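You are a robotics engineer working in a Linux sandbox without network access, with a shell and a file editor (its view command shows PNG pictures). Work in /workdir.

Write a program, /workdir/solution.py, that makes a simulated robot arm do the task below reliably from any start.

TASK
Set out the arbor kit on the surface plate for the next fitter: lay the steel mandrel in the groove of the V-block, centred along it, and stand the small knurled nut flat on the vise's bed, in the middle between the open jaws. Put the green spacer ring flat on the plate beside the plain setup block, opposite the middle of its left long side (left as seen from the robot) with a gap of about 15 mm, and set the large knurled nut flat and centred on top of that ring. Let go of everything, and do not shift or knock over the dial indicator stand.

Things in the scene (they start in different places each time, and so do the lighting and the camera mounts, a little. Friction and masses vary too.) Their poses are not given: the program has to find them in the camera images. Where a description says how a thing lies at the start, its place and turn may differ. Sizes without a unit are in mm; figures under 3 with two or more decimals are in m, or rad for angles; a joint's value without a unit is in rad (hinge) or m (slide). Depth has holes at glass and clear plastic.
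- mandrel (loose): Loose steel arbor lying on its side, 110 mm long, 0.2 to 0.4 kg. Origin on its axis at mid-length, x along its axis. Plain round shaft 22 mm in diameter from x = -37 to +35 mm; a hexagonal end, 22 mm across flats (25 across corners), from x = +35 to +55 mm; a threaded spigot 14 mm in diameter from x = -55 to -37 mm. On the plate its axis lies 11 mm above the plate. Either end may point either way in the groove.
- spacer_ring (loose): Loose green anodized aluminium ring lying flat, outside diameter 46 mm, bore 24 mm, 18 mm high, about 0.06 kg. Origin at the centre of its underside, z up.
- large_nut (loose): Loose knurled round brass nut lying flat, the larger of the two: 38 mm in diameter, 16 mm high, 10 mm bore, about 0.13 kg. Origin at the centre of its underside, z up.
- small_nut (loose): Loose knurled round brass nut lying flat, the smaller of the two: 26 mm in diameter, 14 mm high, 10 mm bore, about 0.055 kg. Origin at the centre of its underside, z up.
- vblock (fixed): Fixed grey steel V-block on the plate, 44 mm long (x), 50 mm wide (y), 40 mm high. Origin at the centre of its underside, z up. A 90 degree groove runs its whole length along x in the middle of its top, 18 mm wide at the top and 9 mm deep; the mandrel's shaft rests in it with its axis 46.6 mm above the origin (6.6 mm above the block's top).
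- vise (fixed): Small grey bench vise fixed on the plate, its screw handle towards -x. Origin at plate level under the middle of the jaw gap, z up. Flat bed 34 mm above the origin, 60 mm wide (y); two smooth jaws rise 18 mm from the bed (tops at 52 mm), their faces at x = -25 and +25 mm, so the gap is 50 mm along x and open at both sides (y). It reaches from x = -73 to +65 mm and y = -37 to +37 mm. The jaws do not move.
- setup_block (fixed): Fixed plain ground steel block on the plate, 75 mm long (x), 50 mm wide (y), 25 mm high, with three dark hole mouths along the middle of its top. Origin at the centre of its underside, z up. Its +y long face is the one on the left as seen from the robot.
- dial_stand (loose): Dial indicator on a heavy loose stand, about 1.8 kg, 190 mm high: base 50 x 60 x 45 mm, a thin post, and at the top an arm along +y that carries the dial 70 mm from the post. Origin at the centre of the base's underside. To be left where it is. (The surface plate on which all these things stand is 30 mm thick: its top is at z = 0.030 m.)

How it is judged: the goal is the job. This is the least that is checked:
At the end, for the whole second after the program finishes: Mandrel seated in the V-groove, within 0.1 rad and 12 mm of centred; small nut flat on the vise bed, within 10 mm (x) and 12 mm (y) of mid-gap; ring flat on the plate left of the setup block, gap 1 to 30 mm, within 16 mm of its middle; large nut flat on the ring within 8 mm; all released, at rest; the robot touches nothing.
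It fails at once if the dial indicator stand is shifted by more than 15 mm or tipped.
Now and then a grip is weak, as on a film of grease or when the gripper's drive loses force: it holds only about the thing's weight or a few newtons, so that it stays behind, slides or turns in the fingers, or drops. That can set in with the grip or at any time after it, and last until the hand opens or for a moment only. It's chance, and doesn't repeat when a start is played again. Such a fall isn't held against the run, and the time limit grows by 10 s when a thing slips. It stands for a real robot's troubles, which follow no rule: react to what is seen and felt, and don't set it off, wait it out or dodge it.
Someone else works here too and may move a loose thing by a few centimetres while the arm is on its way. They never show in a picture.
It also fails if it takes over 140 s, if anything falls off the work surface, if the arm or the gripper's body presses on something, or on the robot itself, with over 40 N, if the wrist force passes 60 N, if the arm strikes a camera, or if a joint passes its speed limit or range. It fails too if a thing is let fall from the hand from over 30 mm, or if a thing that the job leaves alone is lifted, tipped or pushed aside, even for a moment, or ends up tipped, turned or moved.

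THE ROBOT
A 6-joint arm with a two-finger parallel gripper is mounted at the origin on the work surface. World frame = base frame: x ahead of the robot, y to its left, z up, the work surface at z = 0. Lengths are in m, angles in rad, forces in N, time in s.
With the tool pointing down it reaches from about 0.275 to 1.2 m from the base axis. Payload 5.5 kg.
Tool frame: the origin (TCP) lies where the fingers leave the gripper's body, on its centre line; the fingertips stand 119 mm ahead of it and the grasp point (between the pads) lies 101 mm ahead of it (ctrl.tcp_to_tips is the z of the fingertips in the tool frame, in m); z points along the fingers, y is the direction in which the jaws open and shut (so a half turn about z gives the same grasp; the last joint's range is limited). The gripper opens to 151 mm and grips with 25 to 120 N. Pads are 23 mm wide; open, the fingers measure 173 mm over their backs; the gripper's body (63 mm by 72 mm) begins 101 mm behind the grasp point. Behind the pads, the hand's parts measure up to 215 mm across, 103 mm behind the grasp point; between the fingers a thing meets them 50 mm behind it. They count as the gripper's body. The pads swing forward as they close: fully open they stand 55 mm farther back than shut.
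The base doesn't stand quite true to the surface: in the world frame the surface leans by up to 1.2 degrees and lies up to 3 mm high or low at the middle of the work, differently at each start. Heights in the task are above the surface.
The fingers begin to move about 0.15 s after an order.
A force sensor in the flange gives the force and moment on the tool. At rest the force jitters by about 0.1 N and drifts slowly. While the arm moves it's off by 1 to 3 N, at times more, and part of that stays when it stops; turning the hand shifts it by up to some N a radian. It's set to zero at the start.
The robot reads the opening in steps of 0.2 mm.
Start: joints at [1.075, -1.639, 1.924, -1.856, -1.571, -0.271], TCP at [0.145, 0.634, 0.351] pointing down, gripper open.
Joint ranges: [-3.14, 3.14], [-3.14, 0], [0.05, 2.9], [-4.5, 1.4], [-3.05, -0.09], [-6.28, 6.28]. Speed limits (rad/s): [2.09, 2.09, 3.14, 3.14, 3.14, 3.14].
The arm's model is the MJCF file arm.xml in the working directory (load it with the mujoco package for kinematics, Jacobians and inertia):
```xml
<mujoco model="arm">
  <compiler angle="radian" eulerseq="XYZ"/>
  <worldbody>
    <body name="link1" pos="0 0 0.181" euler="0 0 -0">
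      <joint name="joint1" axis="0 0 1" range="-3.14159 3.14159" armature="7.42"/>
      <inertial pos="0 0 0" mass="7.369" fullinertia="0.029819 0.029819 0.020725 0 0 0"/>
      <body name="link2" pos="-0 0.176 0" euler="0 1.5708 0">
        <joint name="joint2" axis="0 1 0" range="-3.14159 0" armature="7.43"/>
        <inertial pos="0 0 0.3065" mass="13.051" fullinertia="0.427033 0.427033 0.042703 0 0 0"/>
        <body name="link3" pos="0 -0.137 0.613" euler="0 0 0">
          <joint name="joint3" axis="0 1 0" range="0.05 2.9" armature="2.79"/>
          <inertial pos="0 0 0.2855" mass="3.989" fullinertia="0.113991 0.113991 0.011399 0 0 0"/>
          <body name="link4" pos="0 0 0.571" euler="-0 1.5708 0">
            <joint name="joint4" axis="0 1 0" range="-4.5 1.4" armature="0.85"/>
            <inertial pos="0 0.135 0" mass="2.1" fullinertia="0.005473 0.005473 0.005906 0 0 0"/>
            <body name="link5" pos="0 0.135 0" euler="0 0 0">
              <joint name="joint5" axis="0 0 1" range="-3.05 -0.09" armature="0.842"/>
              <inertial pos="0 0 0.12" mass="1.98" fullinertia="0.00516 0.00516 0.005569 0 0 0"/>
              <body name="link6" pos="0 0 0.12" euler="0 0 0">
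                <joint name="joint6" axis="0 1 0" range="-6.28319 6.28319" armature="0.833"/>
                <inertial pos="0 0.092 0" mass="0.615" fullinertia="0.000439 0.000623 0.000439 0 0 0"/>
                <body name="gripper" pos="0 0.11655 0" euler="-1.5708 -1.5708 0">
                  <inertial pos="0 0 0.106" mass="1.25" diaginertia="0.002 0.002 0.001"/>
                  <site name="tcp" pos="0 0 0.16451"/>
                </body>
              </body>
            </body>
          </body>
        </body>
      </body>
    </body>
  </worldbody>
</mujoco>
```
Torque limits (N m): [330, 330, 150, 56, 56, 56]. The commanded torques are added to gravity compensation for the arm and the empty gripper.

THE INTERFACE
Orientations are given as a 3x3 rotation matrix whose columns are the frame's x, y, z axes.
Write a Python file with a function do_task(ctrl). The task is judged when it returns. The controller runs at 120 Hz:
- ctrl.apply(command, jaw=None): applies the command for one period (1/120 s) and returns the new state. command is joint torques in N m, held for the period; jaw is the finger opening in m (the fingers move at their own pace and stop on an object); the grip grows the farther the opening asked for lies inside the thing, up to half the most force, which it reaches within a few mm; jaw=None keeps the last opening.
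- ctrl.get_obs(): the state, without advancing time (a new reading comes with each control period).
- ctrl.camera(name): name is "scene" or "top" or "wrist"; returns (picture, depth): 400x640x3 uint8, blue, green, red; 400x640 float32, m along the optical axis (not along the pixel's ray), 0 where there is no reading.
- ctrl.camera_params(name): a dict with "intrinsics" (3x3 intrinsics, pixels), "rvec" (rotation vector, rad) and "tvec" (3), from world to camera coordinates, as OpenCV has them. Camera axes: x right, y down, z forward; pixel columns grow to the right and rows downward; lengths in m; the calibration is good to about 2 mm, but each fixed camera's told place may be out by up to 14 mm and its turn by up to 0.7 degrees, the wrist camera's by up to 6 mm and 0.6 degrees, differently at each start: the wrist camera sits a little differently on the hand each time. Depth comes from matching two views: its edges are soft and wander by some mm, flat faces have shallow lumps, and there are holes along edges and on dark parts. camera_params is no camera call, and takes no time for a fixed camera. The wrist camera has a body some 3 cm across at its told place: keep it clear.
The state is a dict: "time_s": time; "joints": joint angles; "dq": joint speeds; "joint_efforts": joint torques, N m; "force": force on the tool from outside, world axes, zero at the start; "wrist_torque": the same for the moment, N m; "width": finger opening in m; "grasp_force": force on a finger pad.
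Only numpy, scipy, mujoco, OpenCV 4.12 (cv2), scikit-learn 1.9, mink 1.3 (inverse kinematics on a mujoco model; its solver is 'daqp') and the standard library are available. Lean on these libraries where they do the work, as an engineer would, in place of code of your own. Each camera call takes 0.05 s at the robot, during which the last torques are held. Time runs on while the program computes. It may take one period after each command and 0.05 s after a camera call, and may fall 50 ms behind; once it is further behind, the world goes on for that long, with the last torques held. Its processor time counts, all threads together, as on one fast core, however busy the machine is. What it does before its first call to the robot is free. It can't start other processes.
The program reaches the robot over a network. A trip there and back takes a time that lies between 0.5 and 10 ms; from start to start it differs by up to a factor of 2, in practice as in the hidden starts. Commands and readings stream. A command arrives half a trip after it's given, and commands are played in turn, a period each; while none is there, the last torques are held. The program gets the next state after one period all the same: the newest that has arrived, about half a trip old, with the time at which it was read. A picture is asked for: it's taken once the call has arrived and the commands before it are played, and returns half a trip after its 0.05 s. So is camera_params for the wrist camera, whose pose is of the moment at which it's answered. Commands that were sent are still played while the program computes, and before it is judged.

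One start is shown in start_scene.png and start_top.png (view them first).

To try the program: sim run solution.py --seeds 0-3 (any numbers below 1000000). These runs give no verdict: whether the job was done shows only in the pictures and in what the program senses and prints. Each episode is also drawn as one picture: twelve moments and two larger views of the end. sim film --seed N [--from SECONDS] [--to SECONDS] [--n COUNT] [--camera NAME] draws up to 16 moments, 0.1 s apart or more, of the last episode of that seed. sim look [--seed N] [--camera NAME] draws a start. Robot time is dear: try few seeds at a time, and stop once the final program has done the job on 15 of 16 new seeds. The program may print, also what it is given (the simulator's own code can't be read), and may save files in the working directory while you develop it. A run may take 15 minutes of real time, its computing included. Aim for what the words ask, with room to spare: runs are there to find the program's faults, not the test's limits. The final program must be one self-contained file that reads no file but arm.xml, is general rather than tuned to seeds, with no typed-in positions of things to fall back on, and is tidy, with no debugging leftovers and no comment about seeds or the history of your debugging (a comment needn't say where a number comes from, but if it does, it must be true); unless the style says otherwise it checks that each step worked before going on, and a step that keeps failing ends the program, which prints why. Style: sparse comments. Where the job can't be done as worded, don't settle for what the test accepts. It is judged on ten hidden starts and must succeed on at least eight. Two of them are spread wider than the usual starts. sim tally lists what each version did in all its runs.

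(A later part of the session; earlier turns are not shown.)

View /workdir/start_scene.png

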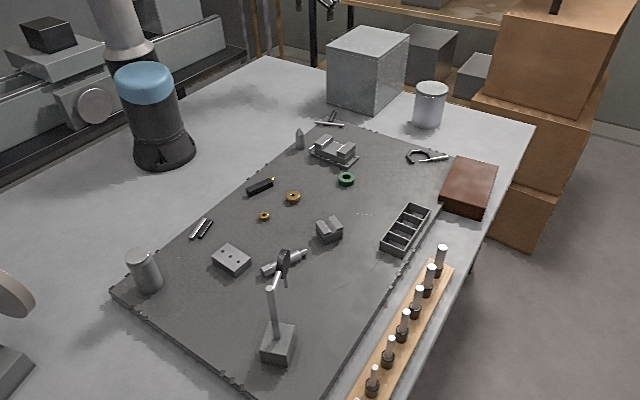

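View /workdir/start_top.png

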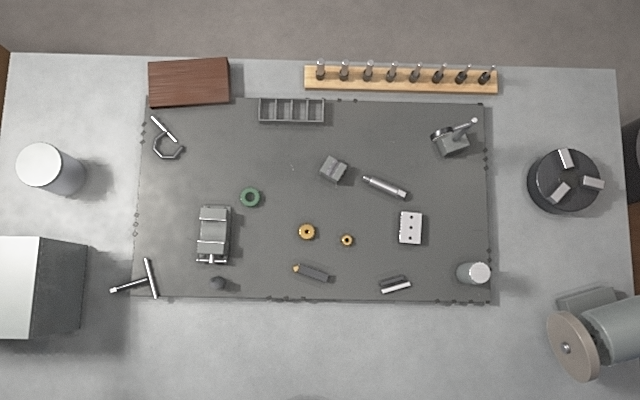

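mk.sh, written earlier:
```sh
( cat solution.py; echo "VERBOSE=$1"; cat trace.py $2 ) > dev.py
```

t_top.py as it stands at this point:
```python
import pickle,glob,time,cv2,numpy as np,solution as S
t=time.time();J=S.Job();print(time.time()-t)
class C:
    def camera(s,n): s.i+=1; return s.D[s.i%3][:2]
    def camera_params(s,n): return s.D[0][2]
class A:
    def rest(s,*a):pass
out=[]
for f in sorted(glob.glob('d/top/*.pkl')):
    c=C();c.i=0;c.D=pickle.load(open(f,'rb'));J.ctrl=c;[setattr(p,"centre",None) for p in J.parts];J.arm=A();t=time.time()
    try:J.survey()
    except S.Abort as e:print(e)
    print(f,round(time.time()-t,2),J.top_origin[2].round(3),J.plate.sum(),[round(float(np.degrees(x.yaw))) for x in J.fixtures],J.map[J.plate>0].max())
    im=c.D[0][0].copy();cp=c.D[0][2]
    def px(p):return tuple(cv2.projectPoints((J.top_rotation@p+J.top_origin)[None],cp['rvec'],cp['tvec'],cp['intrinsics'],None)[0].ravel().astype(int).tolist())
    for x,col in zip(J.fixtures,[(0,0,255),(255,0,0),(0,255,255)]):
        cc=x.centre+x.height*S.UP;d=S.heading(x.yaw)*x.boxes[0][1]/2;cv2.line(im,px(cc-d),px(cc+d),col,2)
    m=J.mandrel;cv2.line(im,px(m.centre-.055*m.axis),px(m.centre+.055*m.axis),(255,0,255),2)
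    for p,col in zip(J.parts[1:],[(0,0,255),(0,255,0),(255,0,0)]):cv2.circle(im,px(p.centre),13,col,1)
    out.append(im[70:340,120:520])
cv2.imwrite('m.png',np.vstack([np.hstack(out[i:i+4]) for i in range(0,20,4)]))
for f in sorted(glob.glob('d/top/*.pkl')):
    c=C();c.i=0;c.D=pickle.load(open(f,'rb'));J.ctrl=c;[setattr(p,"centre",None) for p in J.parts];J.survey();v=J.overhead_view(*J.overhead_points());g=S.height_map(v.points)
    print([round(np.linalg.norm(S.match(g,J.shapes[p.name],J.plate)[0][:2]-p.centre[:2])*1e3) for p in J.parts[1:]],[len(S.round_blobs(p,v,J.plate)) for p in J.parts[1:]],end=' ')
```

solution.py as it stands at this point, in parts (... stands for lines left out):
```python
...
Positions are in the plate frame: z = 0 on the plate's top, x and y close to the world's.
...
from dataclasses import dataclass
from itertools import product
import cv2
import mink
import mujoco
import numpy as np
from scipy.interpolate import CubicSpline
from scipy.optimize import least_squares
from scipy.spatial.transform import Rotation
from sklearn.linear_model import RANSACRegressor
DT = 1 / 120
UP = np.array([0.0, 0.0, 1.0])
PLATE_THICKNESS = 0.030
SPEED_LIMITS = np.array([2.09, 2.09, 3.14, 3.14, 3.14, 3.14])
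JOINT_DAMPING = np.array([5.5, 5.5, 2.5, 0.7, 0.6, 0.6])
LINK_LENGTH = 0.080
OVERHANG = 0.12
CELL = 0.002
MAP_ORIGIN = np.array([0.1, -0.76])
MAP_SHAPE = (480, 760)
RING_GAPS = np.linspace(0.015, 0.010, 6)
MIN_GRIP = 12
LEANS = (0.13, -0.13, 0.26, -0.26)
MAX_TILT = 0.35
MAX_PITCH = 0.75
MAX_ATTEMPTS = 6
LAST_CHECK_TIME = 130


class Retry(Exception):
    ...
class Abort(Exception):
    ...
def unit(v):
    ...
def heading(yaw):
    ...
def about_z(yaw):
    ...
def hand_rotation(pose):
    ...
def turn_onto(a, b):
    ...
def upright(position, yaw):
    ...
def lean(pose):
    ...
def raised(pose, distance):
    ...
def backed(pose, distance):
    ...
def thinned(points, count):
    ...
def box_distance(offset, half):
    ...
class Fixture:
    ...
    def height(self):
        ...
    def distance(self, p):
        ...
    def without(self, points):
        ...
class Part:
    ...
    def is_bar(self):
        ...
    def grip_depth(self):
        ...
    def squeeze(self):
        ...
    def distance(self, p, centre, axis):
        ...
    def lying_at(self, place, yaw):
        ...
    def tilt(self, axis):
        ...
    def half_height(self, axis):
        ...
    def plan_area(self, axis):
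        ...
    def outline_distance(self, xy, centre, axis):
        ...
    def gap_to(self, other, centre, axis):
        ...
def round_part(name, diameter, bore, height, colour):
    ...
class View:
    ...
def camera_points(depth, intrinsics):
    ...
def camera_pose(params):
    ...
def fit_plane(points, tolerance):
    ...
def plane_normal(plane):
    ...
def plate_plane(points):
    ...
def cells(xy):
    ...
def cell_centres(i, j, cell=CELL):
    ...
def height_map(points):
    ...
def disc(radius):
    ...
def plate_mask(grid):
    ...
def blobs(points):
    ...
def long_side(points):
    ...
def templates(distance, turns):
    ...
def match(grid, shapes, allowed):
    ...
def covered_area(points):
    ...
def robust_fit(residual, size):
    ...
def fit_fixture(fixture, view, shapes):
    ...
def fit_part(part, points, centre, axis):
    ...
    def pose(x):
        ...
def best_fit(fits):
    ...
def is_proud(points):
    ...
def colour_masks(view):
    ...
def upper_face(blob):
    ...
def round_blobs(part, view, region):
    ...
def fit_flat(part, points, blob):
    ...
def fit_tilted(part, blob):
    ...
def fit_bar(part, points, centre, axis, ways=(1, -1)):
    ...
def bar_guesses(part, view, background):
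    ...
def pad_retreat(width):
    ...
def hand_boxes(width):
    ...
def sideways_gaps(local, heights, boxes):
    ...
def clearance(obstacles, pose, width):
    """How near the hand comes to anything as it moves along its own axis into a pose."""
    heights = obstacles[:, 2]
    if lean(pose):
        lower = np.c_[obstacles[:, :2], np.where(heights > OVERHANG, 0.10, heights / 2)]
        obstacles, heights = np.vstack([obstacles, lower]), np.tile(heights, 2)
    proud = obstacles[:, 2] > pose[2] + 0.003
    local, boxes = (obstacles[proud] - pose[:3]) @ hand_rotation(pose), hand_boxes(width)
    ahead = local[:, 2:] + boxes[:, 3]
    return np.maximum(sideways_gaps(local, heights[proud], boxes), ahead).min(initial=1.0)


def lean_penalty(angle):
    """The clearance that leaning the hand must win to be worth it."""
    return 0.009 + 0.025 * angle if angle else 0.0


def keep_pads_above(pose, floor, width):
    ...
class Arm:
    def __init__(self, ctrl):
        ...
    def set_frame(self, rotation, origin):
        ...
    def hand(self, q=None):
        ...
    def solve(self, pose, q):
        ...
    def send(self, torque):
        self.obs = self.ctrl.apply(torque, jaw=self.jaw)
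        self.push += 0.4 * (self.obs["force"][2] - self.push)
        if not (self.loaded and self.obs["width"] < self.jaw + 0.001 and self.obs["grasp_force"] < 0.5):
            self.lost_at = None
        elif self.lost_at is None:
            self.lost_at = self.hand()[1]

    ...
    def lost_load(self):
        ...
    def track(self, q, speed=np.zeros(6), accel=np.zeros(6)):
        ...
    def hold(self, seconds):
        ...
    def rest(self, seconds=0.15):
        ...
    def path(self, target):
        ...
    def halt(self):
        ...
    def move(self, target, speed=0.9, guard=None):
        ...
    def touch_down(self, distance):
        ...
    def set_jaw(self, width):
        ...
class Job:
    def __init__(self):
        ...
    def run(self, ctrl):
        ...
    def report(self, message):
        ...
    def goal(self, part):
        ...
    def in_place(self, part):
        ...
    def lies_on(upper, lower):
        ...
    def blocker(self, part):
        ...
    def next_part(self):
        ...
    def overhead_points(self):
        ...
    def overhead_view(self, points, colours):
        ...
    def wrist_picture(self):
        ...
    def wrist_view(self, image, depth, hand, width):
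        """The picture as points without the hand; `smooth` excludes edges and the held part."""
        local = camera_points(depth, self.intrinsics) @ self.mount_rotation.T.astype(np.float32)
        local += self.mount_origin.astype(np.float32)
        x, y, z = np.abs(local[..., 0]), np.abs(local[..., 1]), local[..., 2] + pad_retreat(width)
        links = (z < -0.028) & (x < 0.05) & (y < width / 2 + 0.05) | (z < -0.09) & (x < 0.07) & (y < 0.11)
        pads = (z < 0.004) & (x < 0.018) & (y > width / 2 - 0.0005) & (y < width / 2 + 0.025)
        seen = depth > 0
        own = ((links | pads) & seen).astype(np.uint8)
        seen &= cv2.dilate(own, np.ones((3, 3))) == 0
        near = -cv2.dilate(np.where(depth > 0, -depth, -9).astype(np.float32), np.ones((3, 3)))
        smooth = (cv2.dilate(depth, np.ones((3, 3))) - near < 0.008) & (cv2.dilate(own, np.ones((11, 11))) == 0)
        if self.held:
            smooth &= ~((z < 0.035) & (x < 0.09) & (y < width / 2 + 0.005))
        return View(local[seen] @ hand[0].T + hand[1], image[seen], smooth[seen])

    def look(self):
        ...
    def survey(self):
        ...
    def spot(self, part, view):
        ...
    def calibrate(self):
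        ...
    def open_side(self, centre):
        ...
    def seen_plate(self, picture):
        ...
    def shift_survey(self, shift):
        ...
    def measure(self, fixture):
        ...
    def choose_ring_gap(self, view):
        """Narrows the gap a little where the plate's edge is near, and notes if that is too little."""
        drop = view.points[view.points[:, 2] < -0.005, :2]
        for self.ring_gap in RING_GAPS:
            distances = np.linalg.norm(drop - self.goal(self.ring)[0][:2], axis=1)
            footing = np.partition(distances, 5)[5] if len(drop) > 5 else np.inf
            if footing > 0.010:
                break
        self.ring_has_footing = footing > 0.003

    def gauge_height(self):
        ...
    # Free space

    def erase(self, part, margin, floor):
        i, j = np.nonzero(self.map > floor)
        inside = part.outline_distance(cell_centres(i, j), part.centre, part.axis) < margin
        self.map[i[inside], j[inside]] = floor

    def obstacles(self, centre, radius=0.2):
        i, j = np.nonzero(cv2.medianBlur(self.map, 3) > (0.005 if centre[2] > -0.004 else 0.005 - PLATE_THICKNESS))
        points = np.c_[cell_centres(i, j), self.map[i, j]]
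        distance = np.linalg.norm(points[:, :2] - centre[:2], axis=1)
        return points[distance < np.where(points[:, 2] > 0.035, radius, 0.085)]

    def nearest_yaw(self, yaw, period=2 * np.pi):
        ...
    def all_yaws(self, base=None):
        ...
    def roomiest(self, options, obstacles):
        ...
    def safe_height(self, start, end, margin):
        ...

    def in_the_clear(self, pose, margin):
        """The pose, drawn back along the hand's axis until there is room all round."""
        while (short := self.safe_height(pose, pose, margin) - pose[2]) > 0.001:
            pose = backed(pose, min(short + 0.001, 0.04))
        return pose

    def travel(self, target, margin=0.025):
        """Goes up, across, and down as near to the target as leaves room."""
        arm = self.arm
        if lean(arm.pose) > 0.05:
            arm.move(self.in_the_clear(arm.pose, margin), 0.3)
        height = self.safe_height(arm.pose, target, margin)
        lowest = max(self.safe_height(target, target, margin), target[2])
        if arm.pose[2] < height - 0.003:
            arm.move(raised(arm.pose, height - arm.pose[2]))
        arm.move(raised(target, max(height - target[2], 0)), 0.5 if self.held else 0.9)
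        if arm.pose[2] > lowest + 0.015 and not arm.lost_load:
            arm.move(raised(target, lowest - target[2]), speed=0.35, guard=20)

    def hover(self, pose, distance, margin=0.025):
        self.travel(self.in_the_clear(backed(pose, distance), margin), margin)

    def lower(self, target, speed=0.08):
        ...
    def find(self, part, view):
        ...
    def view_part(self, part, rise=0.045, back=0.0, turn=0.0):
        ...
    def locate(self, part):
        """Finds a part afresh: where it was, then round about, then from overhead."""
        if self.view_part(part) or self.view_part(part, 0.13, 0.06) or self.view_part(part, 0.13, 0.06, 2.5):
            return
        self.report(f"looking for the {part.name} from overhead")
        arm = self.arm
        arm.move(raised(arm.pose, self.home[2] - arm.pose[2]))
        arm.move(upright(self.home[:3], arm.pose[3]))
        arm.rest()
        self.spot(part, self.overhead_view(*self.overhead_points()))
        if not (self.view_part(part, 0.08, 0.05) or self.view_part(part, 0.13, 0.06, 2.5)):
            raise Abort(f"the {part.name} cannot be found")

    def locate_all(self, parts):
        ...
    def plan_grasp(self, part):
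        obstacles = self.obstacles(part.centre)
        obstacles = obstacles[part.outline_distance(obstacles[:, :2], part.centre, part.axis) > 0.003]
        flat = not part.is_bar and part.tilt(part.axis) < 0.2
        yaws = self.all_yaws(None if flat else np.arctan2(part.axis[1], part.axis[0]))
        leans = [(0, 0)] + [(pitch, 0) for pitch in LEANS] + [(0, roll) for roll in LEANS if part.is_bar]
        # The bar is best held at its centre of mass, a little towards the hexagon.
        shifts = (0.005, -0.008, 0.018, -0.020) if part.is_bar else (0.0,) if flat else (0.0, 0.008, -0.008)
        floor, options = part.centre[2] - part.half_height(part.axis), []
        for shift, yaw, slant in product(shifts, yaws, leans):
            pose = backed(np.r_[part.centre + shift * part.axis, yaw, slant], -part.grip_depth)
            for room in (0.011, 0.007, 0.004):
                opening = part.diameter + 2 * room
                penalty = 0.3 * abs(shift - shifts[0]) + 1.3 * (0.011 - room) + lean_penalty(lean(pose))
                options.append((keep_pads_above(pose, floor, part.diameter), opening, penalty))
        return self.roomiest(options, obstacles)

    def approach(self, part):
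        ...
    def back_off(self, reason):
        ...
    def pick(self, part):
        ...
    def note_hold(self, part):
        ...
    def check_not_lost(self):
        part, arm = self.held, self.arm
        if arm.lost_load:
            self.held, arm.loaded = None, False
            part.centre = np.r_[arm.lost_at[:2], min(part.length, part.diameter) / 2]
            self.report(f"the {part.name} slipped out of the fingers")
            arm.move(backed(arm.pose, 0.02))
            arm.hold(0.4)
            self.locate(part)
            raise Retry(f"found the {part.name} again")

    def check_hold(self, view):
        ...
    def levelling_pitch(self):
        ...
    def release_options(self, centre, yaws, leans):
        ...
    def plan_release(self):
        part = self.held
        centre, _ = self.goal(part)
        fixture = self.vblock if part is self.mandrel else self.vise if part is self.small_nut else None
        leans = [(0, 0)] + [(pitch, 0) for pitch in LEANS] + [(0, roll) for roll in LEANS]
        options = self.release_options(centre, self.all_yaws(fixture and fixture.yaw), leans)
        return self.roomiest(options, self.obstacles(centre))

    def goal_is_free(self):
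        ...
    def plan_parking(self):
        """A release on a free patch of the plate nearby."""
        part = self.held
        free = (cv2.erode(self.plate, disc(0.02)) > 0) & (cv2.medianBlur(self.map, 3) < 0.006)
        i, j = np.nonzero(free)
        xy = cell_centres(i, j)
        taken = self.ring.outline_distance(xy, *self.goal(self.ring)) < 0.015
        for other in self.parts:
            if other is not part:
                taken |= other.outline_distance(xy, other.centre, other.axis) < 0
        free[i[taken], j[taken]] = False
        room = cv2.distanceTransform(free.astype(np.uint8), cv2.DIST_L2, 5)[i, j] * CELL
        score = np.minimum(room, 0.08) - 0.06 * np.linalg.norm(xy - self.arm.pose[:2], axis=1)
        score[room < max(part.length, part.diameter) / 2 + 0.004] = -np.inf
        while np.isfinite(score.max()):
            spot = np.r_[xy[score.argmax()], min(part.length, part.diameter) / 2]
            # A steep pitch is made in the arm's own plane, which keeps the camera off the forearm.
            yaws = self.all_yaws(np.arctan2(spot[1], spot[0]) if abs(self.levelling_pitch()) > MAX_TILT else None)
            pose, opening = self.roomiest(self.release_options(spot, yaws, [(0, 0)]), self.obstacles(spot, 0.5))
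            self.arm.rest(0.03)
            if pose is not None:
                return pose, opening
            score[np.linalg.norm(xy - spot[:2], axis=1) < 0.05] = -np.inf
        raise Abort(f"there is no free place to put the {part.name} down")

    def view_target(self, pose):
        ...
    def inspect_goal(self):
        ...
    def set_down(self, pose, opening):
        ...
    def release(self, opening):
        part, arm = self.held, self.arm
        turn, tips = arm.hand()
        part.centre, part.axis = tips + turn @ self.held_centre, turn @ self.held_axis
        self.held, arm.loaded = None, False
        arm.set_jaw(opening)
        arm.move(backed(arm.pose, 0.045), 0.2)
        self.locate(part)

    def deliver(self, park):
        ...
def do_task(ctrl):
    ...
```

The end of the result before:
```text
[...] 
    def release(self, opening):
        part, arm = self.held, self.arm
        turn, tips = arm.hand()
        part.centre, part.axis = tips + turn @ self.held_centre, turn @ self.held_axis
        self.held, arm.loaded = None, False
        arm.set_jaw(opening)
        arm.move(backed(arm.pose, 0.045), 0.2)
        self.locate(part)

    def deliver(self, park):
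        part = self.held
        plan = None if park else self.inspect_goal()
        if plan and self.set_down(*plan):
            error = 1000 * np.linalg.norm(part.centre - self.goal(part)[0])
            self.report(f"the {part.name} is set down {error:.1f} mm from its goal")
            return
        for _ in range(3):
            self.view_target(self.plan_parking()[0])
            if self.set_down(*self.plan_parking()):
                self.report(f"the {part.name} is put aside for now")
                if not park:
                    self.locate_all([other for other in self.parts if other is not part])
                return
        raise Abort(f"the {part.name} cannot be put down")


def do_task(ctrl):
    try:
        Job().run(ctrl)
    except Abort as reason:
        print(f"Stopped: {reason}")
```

```bash
cd /workdir; python - <<'E'
s=open('solution.py').read()
def rep(a,b,n=1):
    global s
    assert s.count(a)==n,(a,s.count(a))
    s=s.replace(a,b)
rep('''        for self.ring_gap in RING_GAPS:
''','''        for gap in RING_GAPS:
            self.ring_gap = gap
''')
rep('''        part, arm = self.held, self.arm
        if arm.lost_load:
''','''        part, arm = self.held, self.arm
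        if arm.lost_load:
            arm.hold(0.15)
        if arm.lost_load:
''')
rep('self.obs["width"] < self.jaw + 0.001 and','self.obs["width"] < self.jaw + 0.0006 and')
rep('''    def travel(self, target, margin=0.025):
        """Goes up''','''    def travel(self, target, margin=0.025):
        """Crosses to a pose, swinging wide if the straight way leads close by the robot's base."""
        start, change = self.arm.pose, target - self.arm.pose
        share = -start[:2] @ change[:2] / (change[:2] @ change[:2] + 1e-9)
        nearest = start + share * change
        if 0 < share < 1 and np.linalg.norm(nearest[:2]) < 0.31:
            self.cross(upright(np.r_[0.38 * unit(nearest[:2]), max(start[2], target[2])], nearest[3]), margin)
        self.cross(target, margin)

    def cross(self, target, margin):
        """Goes up''')
open('solution.py','w').write(s)
E
cat > t_h.py <<'E'
exec(open('t_top.py').read().split('out=[]')[0])
R=[]
for f in sorted(glob.glob('d/top/*.pkl')):
    c=C();c.i=0;c.D=pickle.load(open(f,'rb'));J.ctrl=c;[setattr(p,"centre",None) for p in J.parts];J.arm=A();J.survey()
    g,a=J.goal(J.mandrel);ob=J.obstacles(g);ob=ob[(ob[:,2]>.036)&(np.linalg.norm(ob[:,:2]-g[:2],axis=1)>.042)]
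    rg=J.goal(J.ring)[0]
    R.append([J.mandrel.outline_distance(ob[:,:2],g,a).min(initial=1),J.mandrel.outline_distance(rg[None,:2],g,a)[0]-.023,np.linalg.norm(g-J.block.centre),np.linalg.norm(J.vise.centre-J.block.centre),min(np.linalg.norm(x.centre[:2]) for x in J.parts+J.fixtures)])
print((np.sort(R,axis=0)[:6]*1e3).round())
E
OMP_NUM_THREADS=1 python t_h.py
```

```text
0.5700345039367676
[[  7.  48. 140. 181. 414.]
 [  8.  81. 182. 198. 414.]
 [  9.  99. 186. 216. 415.]
 [ 14. 139. 195. 248. 416.]
 [ 23. 140. 214. 253. 419.]
 [ 24. 149. 226. 254. 421.]]
```

```bash
cd /workdir; rm -f d/run_*; sim run solution.py --seeds 100-107
```

```text
seed 100: ran (61.94 s, 1.63 s of it while the program computed)
  peaks (forces smoothed over 0.04 s; joint_speed as a share of its limit): {'wrist_N': 12.44, 'joint_speed': 0.74}
  printed:
      18.0 s  the mandrel slipped out of the fingers
      19.2 s  found the mandrel again
      27.0 s  the mandrel is set down 0.7 mm from its goal
      39.5 s  the small nut is set down 0.6 mm from its goal
      48.9 s  the ring is set down 0.2 mm from its goal
      57.2 s  the large nut is set down 0.4 mm from its goal
      60.6 s  the kit is set out
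seed 101: ran (56.25 s, 1.16 s of it while the program computed)
  peaks (forces smoothed over 0.04 s; joint_speed as a share of its limit): {'wrist_N': 14.95, 'joint_speed': 0.74}
  printed:
      21.6 s  the mandrel is set down 0.5 mm from its goal
      31.3 s  the small nut is set down 0.4 mm from its goal
      41.4 s  the ring is set down 0.3 mm from its goal
      50.8 s  the large nut is set down 0.5 mm from its goal
      55.0 s  the kit is set out
seed 102: ran (43.49 s, 1.67 s of it while the program computed)
  peaks (forces smoothed over 0.04 s; joint_speed as a share of its limit): {'wrist_N': 10.35, 'joint_speed': 0.75}; upsets: ['mandrel was moved 26 mm at 10.4 s']
  printed:
      18.9 s  the mandrel slipped out of the fingers
      20.1 s  found the mandrel again
      30.3 s  the mandrel is set down 0.2 mm from its goal
      39.5 s  the small nut is set down 0.3 mm from its goal
    Stopped: the setup block is too near the plate's left edge for the ring to stand beside it; the mandrel and small nut are in place, the ring and large nut are not
seed 103: ran (33.12 s, 1.44 s of it while the program computed)
  peaks (forces smoothed over 0.04 s; joint_speed as a share of its limit): {'wrist_N': 10.56, 'joint_speed': 0.75}; upsets: ['mandrel was moved 18 mm at 2.7 s']
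  printed:
      24.2 s  the mandrel is set down 0.3 mm from its goal
    Stopped: there is no room for the fingers beside the small nut
seed 104: ran (64.82 s, 1.4 s of it while the program computed)
  peaks (forces smoothed over 0.04 s; joint_speed as a share of its limit): {'wrist_N': 12.23, 'joint_speed': 0.74}
  printed:
      16.9 s  the mandrel slipped out of the fingers
      18.2 s  found the mandrel again
      26.9 s  the mandrel is set down 0.5 mm from its goal
      36.1 s  the small nut is set down 0.4 mm from its goal
      45.7 s  the ring is set down 0.6 mm from its goal
      50.2 s  the large nut slipped out of the fingers
      51.4 s  found the large nut again
      60.0 s  the large nut is set down 0.2 mm from its goal
      63.5 s  the kit is set out
seed 105: ran (61.83 s, 1.91 s of it while the program computed)
  peaks (forces smoothed over 0.04 s; joint_speed as a share of its limit): {'wrist_N': 12.9, 'joint_speed': 0.75}; upsets: ['mandrel was moved 29 mm at 5.8 s']
  printed:
      29.4 s  the mandrel is set down 0.5 mm from its goal
      38.8 s  the small nut is set down 0.5 mm from its goal
      47.5 s  the ring is set down 0.4 mm from its goal
      56.4 s  the large nut is set down 0.5 mm from its goal
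      60.5 s  the kit is set out
seed 106: ran (65.55 s, 0.98 s of it while the program computed)
  peaks (forces smoothed over 0.04 s; joint_speed as a share of its limit): {'wrist_N': 14.83, 'joint_speed': 0.75}
  printed:
      24.8 s  the mandrel is set down 0.2 mm from its goal
      38.6 s  the small nut is set down 0.3 mm from its goal
      49.1 s  the ring is set down 0.1 mm from its goal
      59.9 s  the large nut is set down 0.2 mm from its goal
      64.2 s  the kit is set out
seed 107: ran (64.51 s, 1.52 s of it while the program computed)
  peaks (forces smoothed over 0.04 s; joint_speed as a share of its limit): {'wrist_N': 13.24, 'joint_speed': 0.75}
  printed:
      21.7 s  the mandrel is set down 0.7 mm from its goal
      27.8 s  the small nut was not firm in the fingers
      36.7 s  the small nut is set down 0.5 mm from its goal
      46.9 s  the ring is set down 0.2 mm from its goal
      59.5 s  the large nut is set down 0.2 mm from its goal
      63.2 s  the kit is set out
seed 100 drawn, picture: /workdir/pics/film_96_100.png
seed 101 drawn, picture: /workdir/pics/film_96_101.png
seed 102 drawn, picture: /workdir/pics/film_96_102.png
seed 103 drawn, picture: /workdir/pics/film_96_103.png
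seed 104 drawn, picture: /workdir/pics/film_96_104.png
seed 105 drawn, picture: /workdir/pics/film_96_105.png
seed 106 drawn, picture: /workdir/pics/film_96_106.png
seed 107 drawn, picture: /workdir/pics/film_96_107.png
8 run
```

View /workdir/pics/film_96_103.png

View /workdir/pics/film_96_102.png

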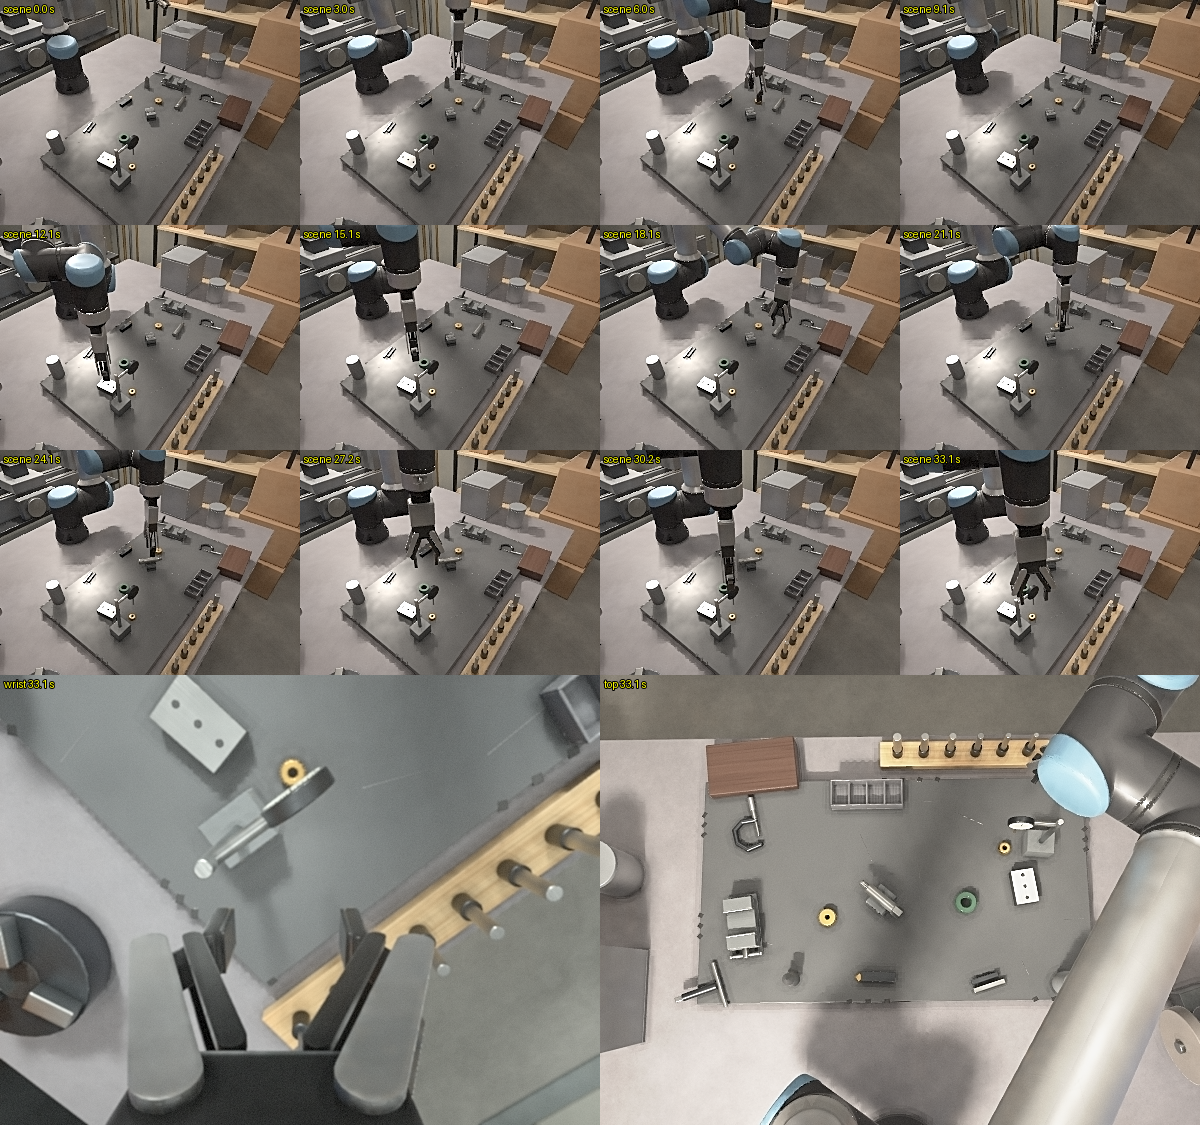

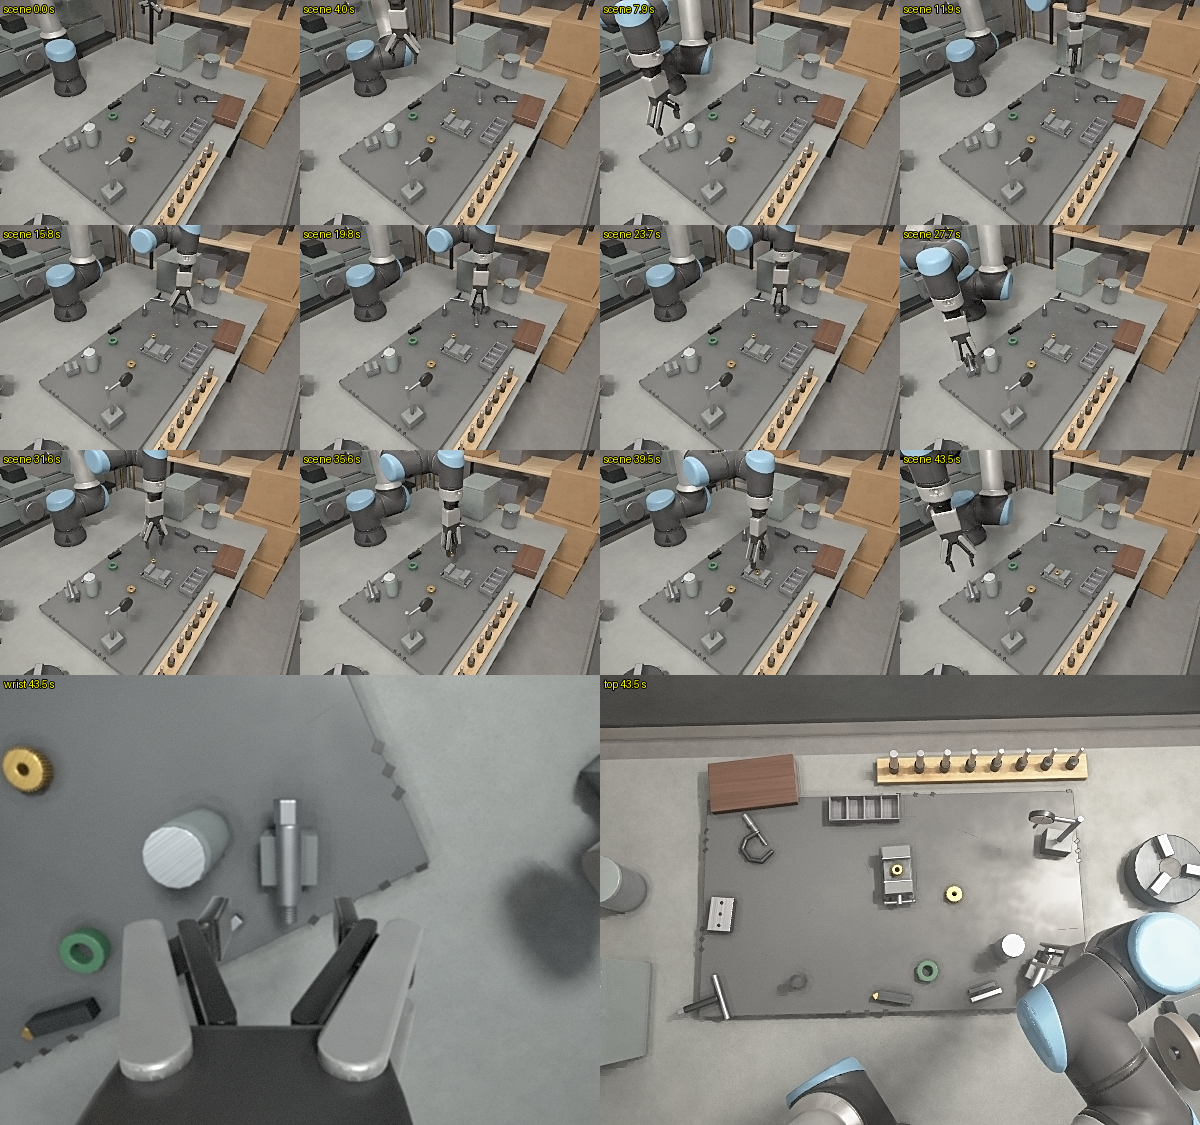

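```bash
cd /workdir; python - <<'E'
s=open('solution.py').read()
def rep(a,b,n=1):
    global s
    assert s.count(a)==n,(a,s.count(a))
    s=s.replace(a,b)
rep("LEANS = (0.13, -0.13, 0.26, -0.26)\n","SLIGHT_LEANS = (0.13, -0.13, 0.26, -0.26)\nLEANS = SLIGHT_LEANS + (0.4, -0.4, 0.55, -0.55)\n")
rep("[(0, roll) for roll in LEANS if part.is_bar]","[(0, roll) for roll in SLIGHT_LEANS if part.is_bar]")
rep("        leans = [(0, 0)] + [(pitch, 0) for pitch in LEANS] + [(0, roll) for roll in LEANS]\n","        pitches = SLIGHT_LEANS if part.is_bar else LEANS\n        leans = [(0, 0)] + [(pitch, 0) for pitch in pitches] + [(0, roll) for roll in LEANS]\n")
rep("0.009 + 0.025 * angle","0.0095 + 0.02 * angle")
rep("heights > OVERHANG, 0.10,","heights > OVERHANG, 0.09,")
rep('''where it was, then round about, then from overhead."""''','''where it was, round about, from overhead, and last all over the plate."""''')
rep('''        if not (self.view_part(part, 0.08, 0.05) or self.view_part(part, 0.13, 0.06, 2.5)):
            raise Abort(f"the {part.name} cannot be found")
''','''        if self.view_part(part, 0.08, 0.05):
            return
        plate = cell_centres(*np.nonzero(self.plate))
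        for share in ((0.15, 0.75), (0.65, 0.75), (0.65, 0.25), (0.15, 0.25)):
            place = plate.min(axis=0) + np.ptp(plate, axis=0) * share
            self.travel(upright(np.r_[place, 0.2], self.nearest_yaw(0)))
            if self.find(part, self.look()):
                return
        raise Abort(f"the {part.name} cannot be found")
''')
rep('''            yaws = self.all_yaws(np.arctan2(spot[1], spot[0]) if abs(self.levelling_pitch()) > MAX_TILT else None)
            pose, opening = self.roomiest(self.release_options(spot, yaws, [(0, 0)]), self.obstacles(spot, 0.5))
''','''            steep = abs(self.levelling_pitch()) > MAX_TILT
            yaws = self.all_yaws(np.arctan2(spot[1], spot[0]) if steep else None)
            options = self.release_options(spot, yaws, [(0, 0)])
            pose, opening = self.roomiest(options, self.obstacles(spot, 0.5))
''')
rep('''        smooth = (cv2.dilate(depth, np.ones((3, 3))) - near < 0.008) & (cv2.dilate(own, np.ones((11, 11))) == 0)
''','''        far = cv2.dilate(depth, np.ones((3, 3)))
        smooth = (far - near < 0.008) & (cv2.dilate(own, np.ones((11, 11))) == 0)
''')
rep("self.obstacles(part.centre)\n","self.obstacles(part.centre)\n")
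rep("def obstacles(self, centre, radius=0.2):","def obstacles(self, centre, radius=0.3):")
open('solution.py','w').write(s)
E
cat > hide.py <<'E'

_sp=Job.spot
def _sp2(s,p,v):
    _sp(s,p,v)
    if p is s.large_nut:p.centre=np.array([.42,.3,.008]) if p.centre[1]<0 else np.array([.42,-.25,.008])
Job.spot=_sp2
E
sh mk.sh 0; sim run dev.py --seeds 103,100; sh mk.sh 0 hide.py; sim run dev.py --seeds 104
```

```text
seed 103: ran (87.25 s, 1.6 s of it while the program computed)
  peaks (forces smoothed over 0.04 s; joint_speed as a share of its limit): {'wrist_N': 14.57, 'joint_speed': 0.75}; upsets: ['mandrel was moved 18 mm at 2.4 s']
  printed:
      24.0 s  the mandrel is set down 0.5 mm from its goal
          25.8 plan_grasp [ 0.6651 -0.2448  0.0054 -3.587  -0.55    0.    ] 0.048
      45.4 s  the small nut is put aside for now
      60.8 s  the small nut is set down 0.3 mm from its goal
          65.3 check_hold 0.0007 [-0.0001 -0.     -0.0049] [-0.0006 -0.     -1.    ] 15.2
          67.0 check_hold -0.0 [ 0.0002 -0.     -0.0049] [-0.001 -0.    -1.   ] 15.2
      71.4 s  the ring is set down 0.5 mm from its goal
      81.7 s  the large nut is set down 0.3 mm from its goal
      85.8 s  the kit is set out
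    tag 1123523
seed 100: ran (57.15 s, 1.38 s of it while the program computed)
  peaks (forces smoothed over 0.04 s; joint_speed as a share of its limit): {'wrist_N': 12.87, 'joint_speed': 0.74}
  printed:
      21.9 s  the mandrel is set down 0.5 mm from its goal
      34.3 s  the small nut is set down 0.6 mm from its goal
      43.8 s  the ring is set down 0.4 mm from its goal
      52.2 s  the large nut is set down 0.6 mm from its goal
      55.8 s  the kit is set out
    tag 1147993
seed 100 drawn, picture: /workdir/pics/film_98_100.png
seed 103 drawn, picture: /workdir/pics/film_98_103.png
2 run
seed 104: ran (75.75 s, 1.57 s of it while the program computed)
  peaks (forces smoothed over 0.04 s; joint_speed as a share of its limit): {'wrist_N': 12.31, 'joint_speed': 0.75}
  printed:
      16.7 s  the mandrel slipped out of the fingers
      17.9 s  found the mandrel again
          23.5 check_hold 0.0038 [ 0.0055  0.     -0.0013] [-0.9988  0.      0.0488] 66.3
      26.9 s  the mandrel is set down 0.3 mm from its goal
      36.1 s  the small nut is set down 0.4 mm from its goal
      45.8 s  the ring is set down 0.5 mm from its goal
          46.8 find large nut FAILED 
          47.6 find large nut FAILED 
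          50.1 find large nut FAILED 
      50.1 s  looking for the large nut from overhead
          58.7 find large nut FAILED 
          60.8 find large nut FAILED 
      70.8 s  the large nut is set down 0.3 mm from its goal
      74.4 s  the kit is set out
    tag 1133161
seed 104 drawn, picture: /workdir/pics/film_99_104.png
1 run
```

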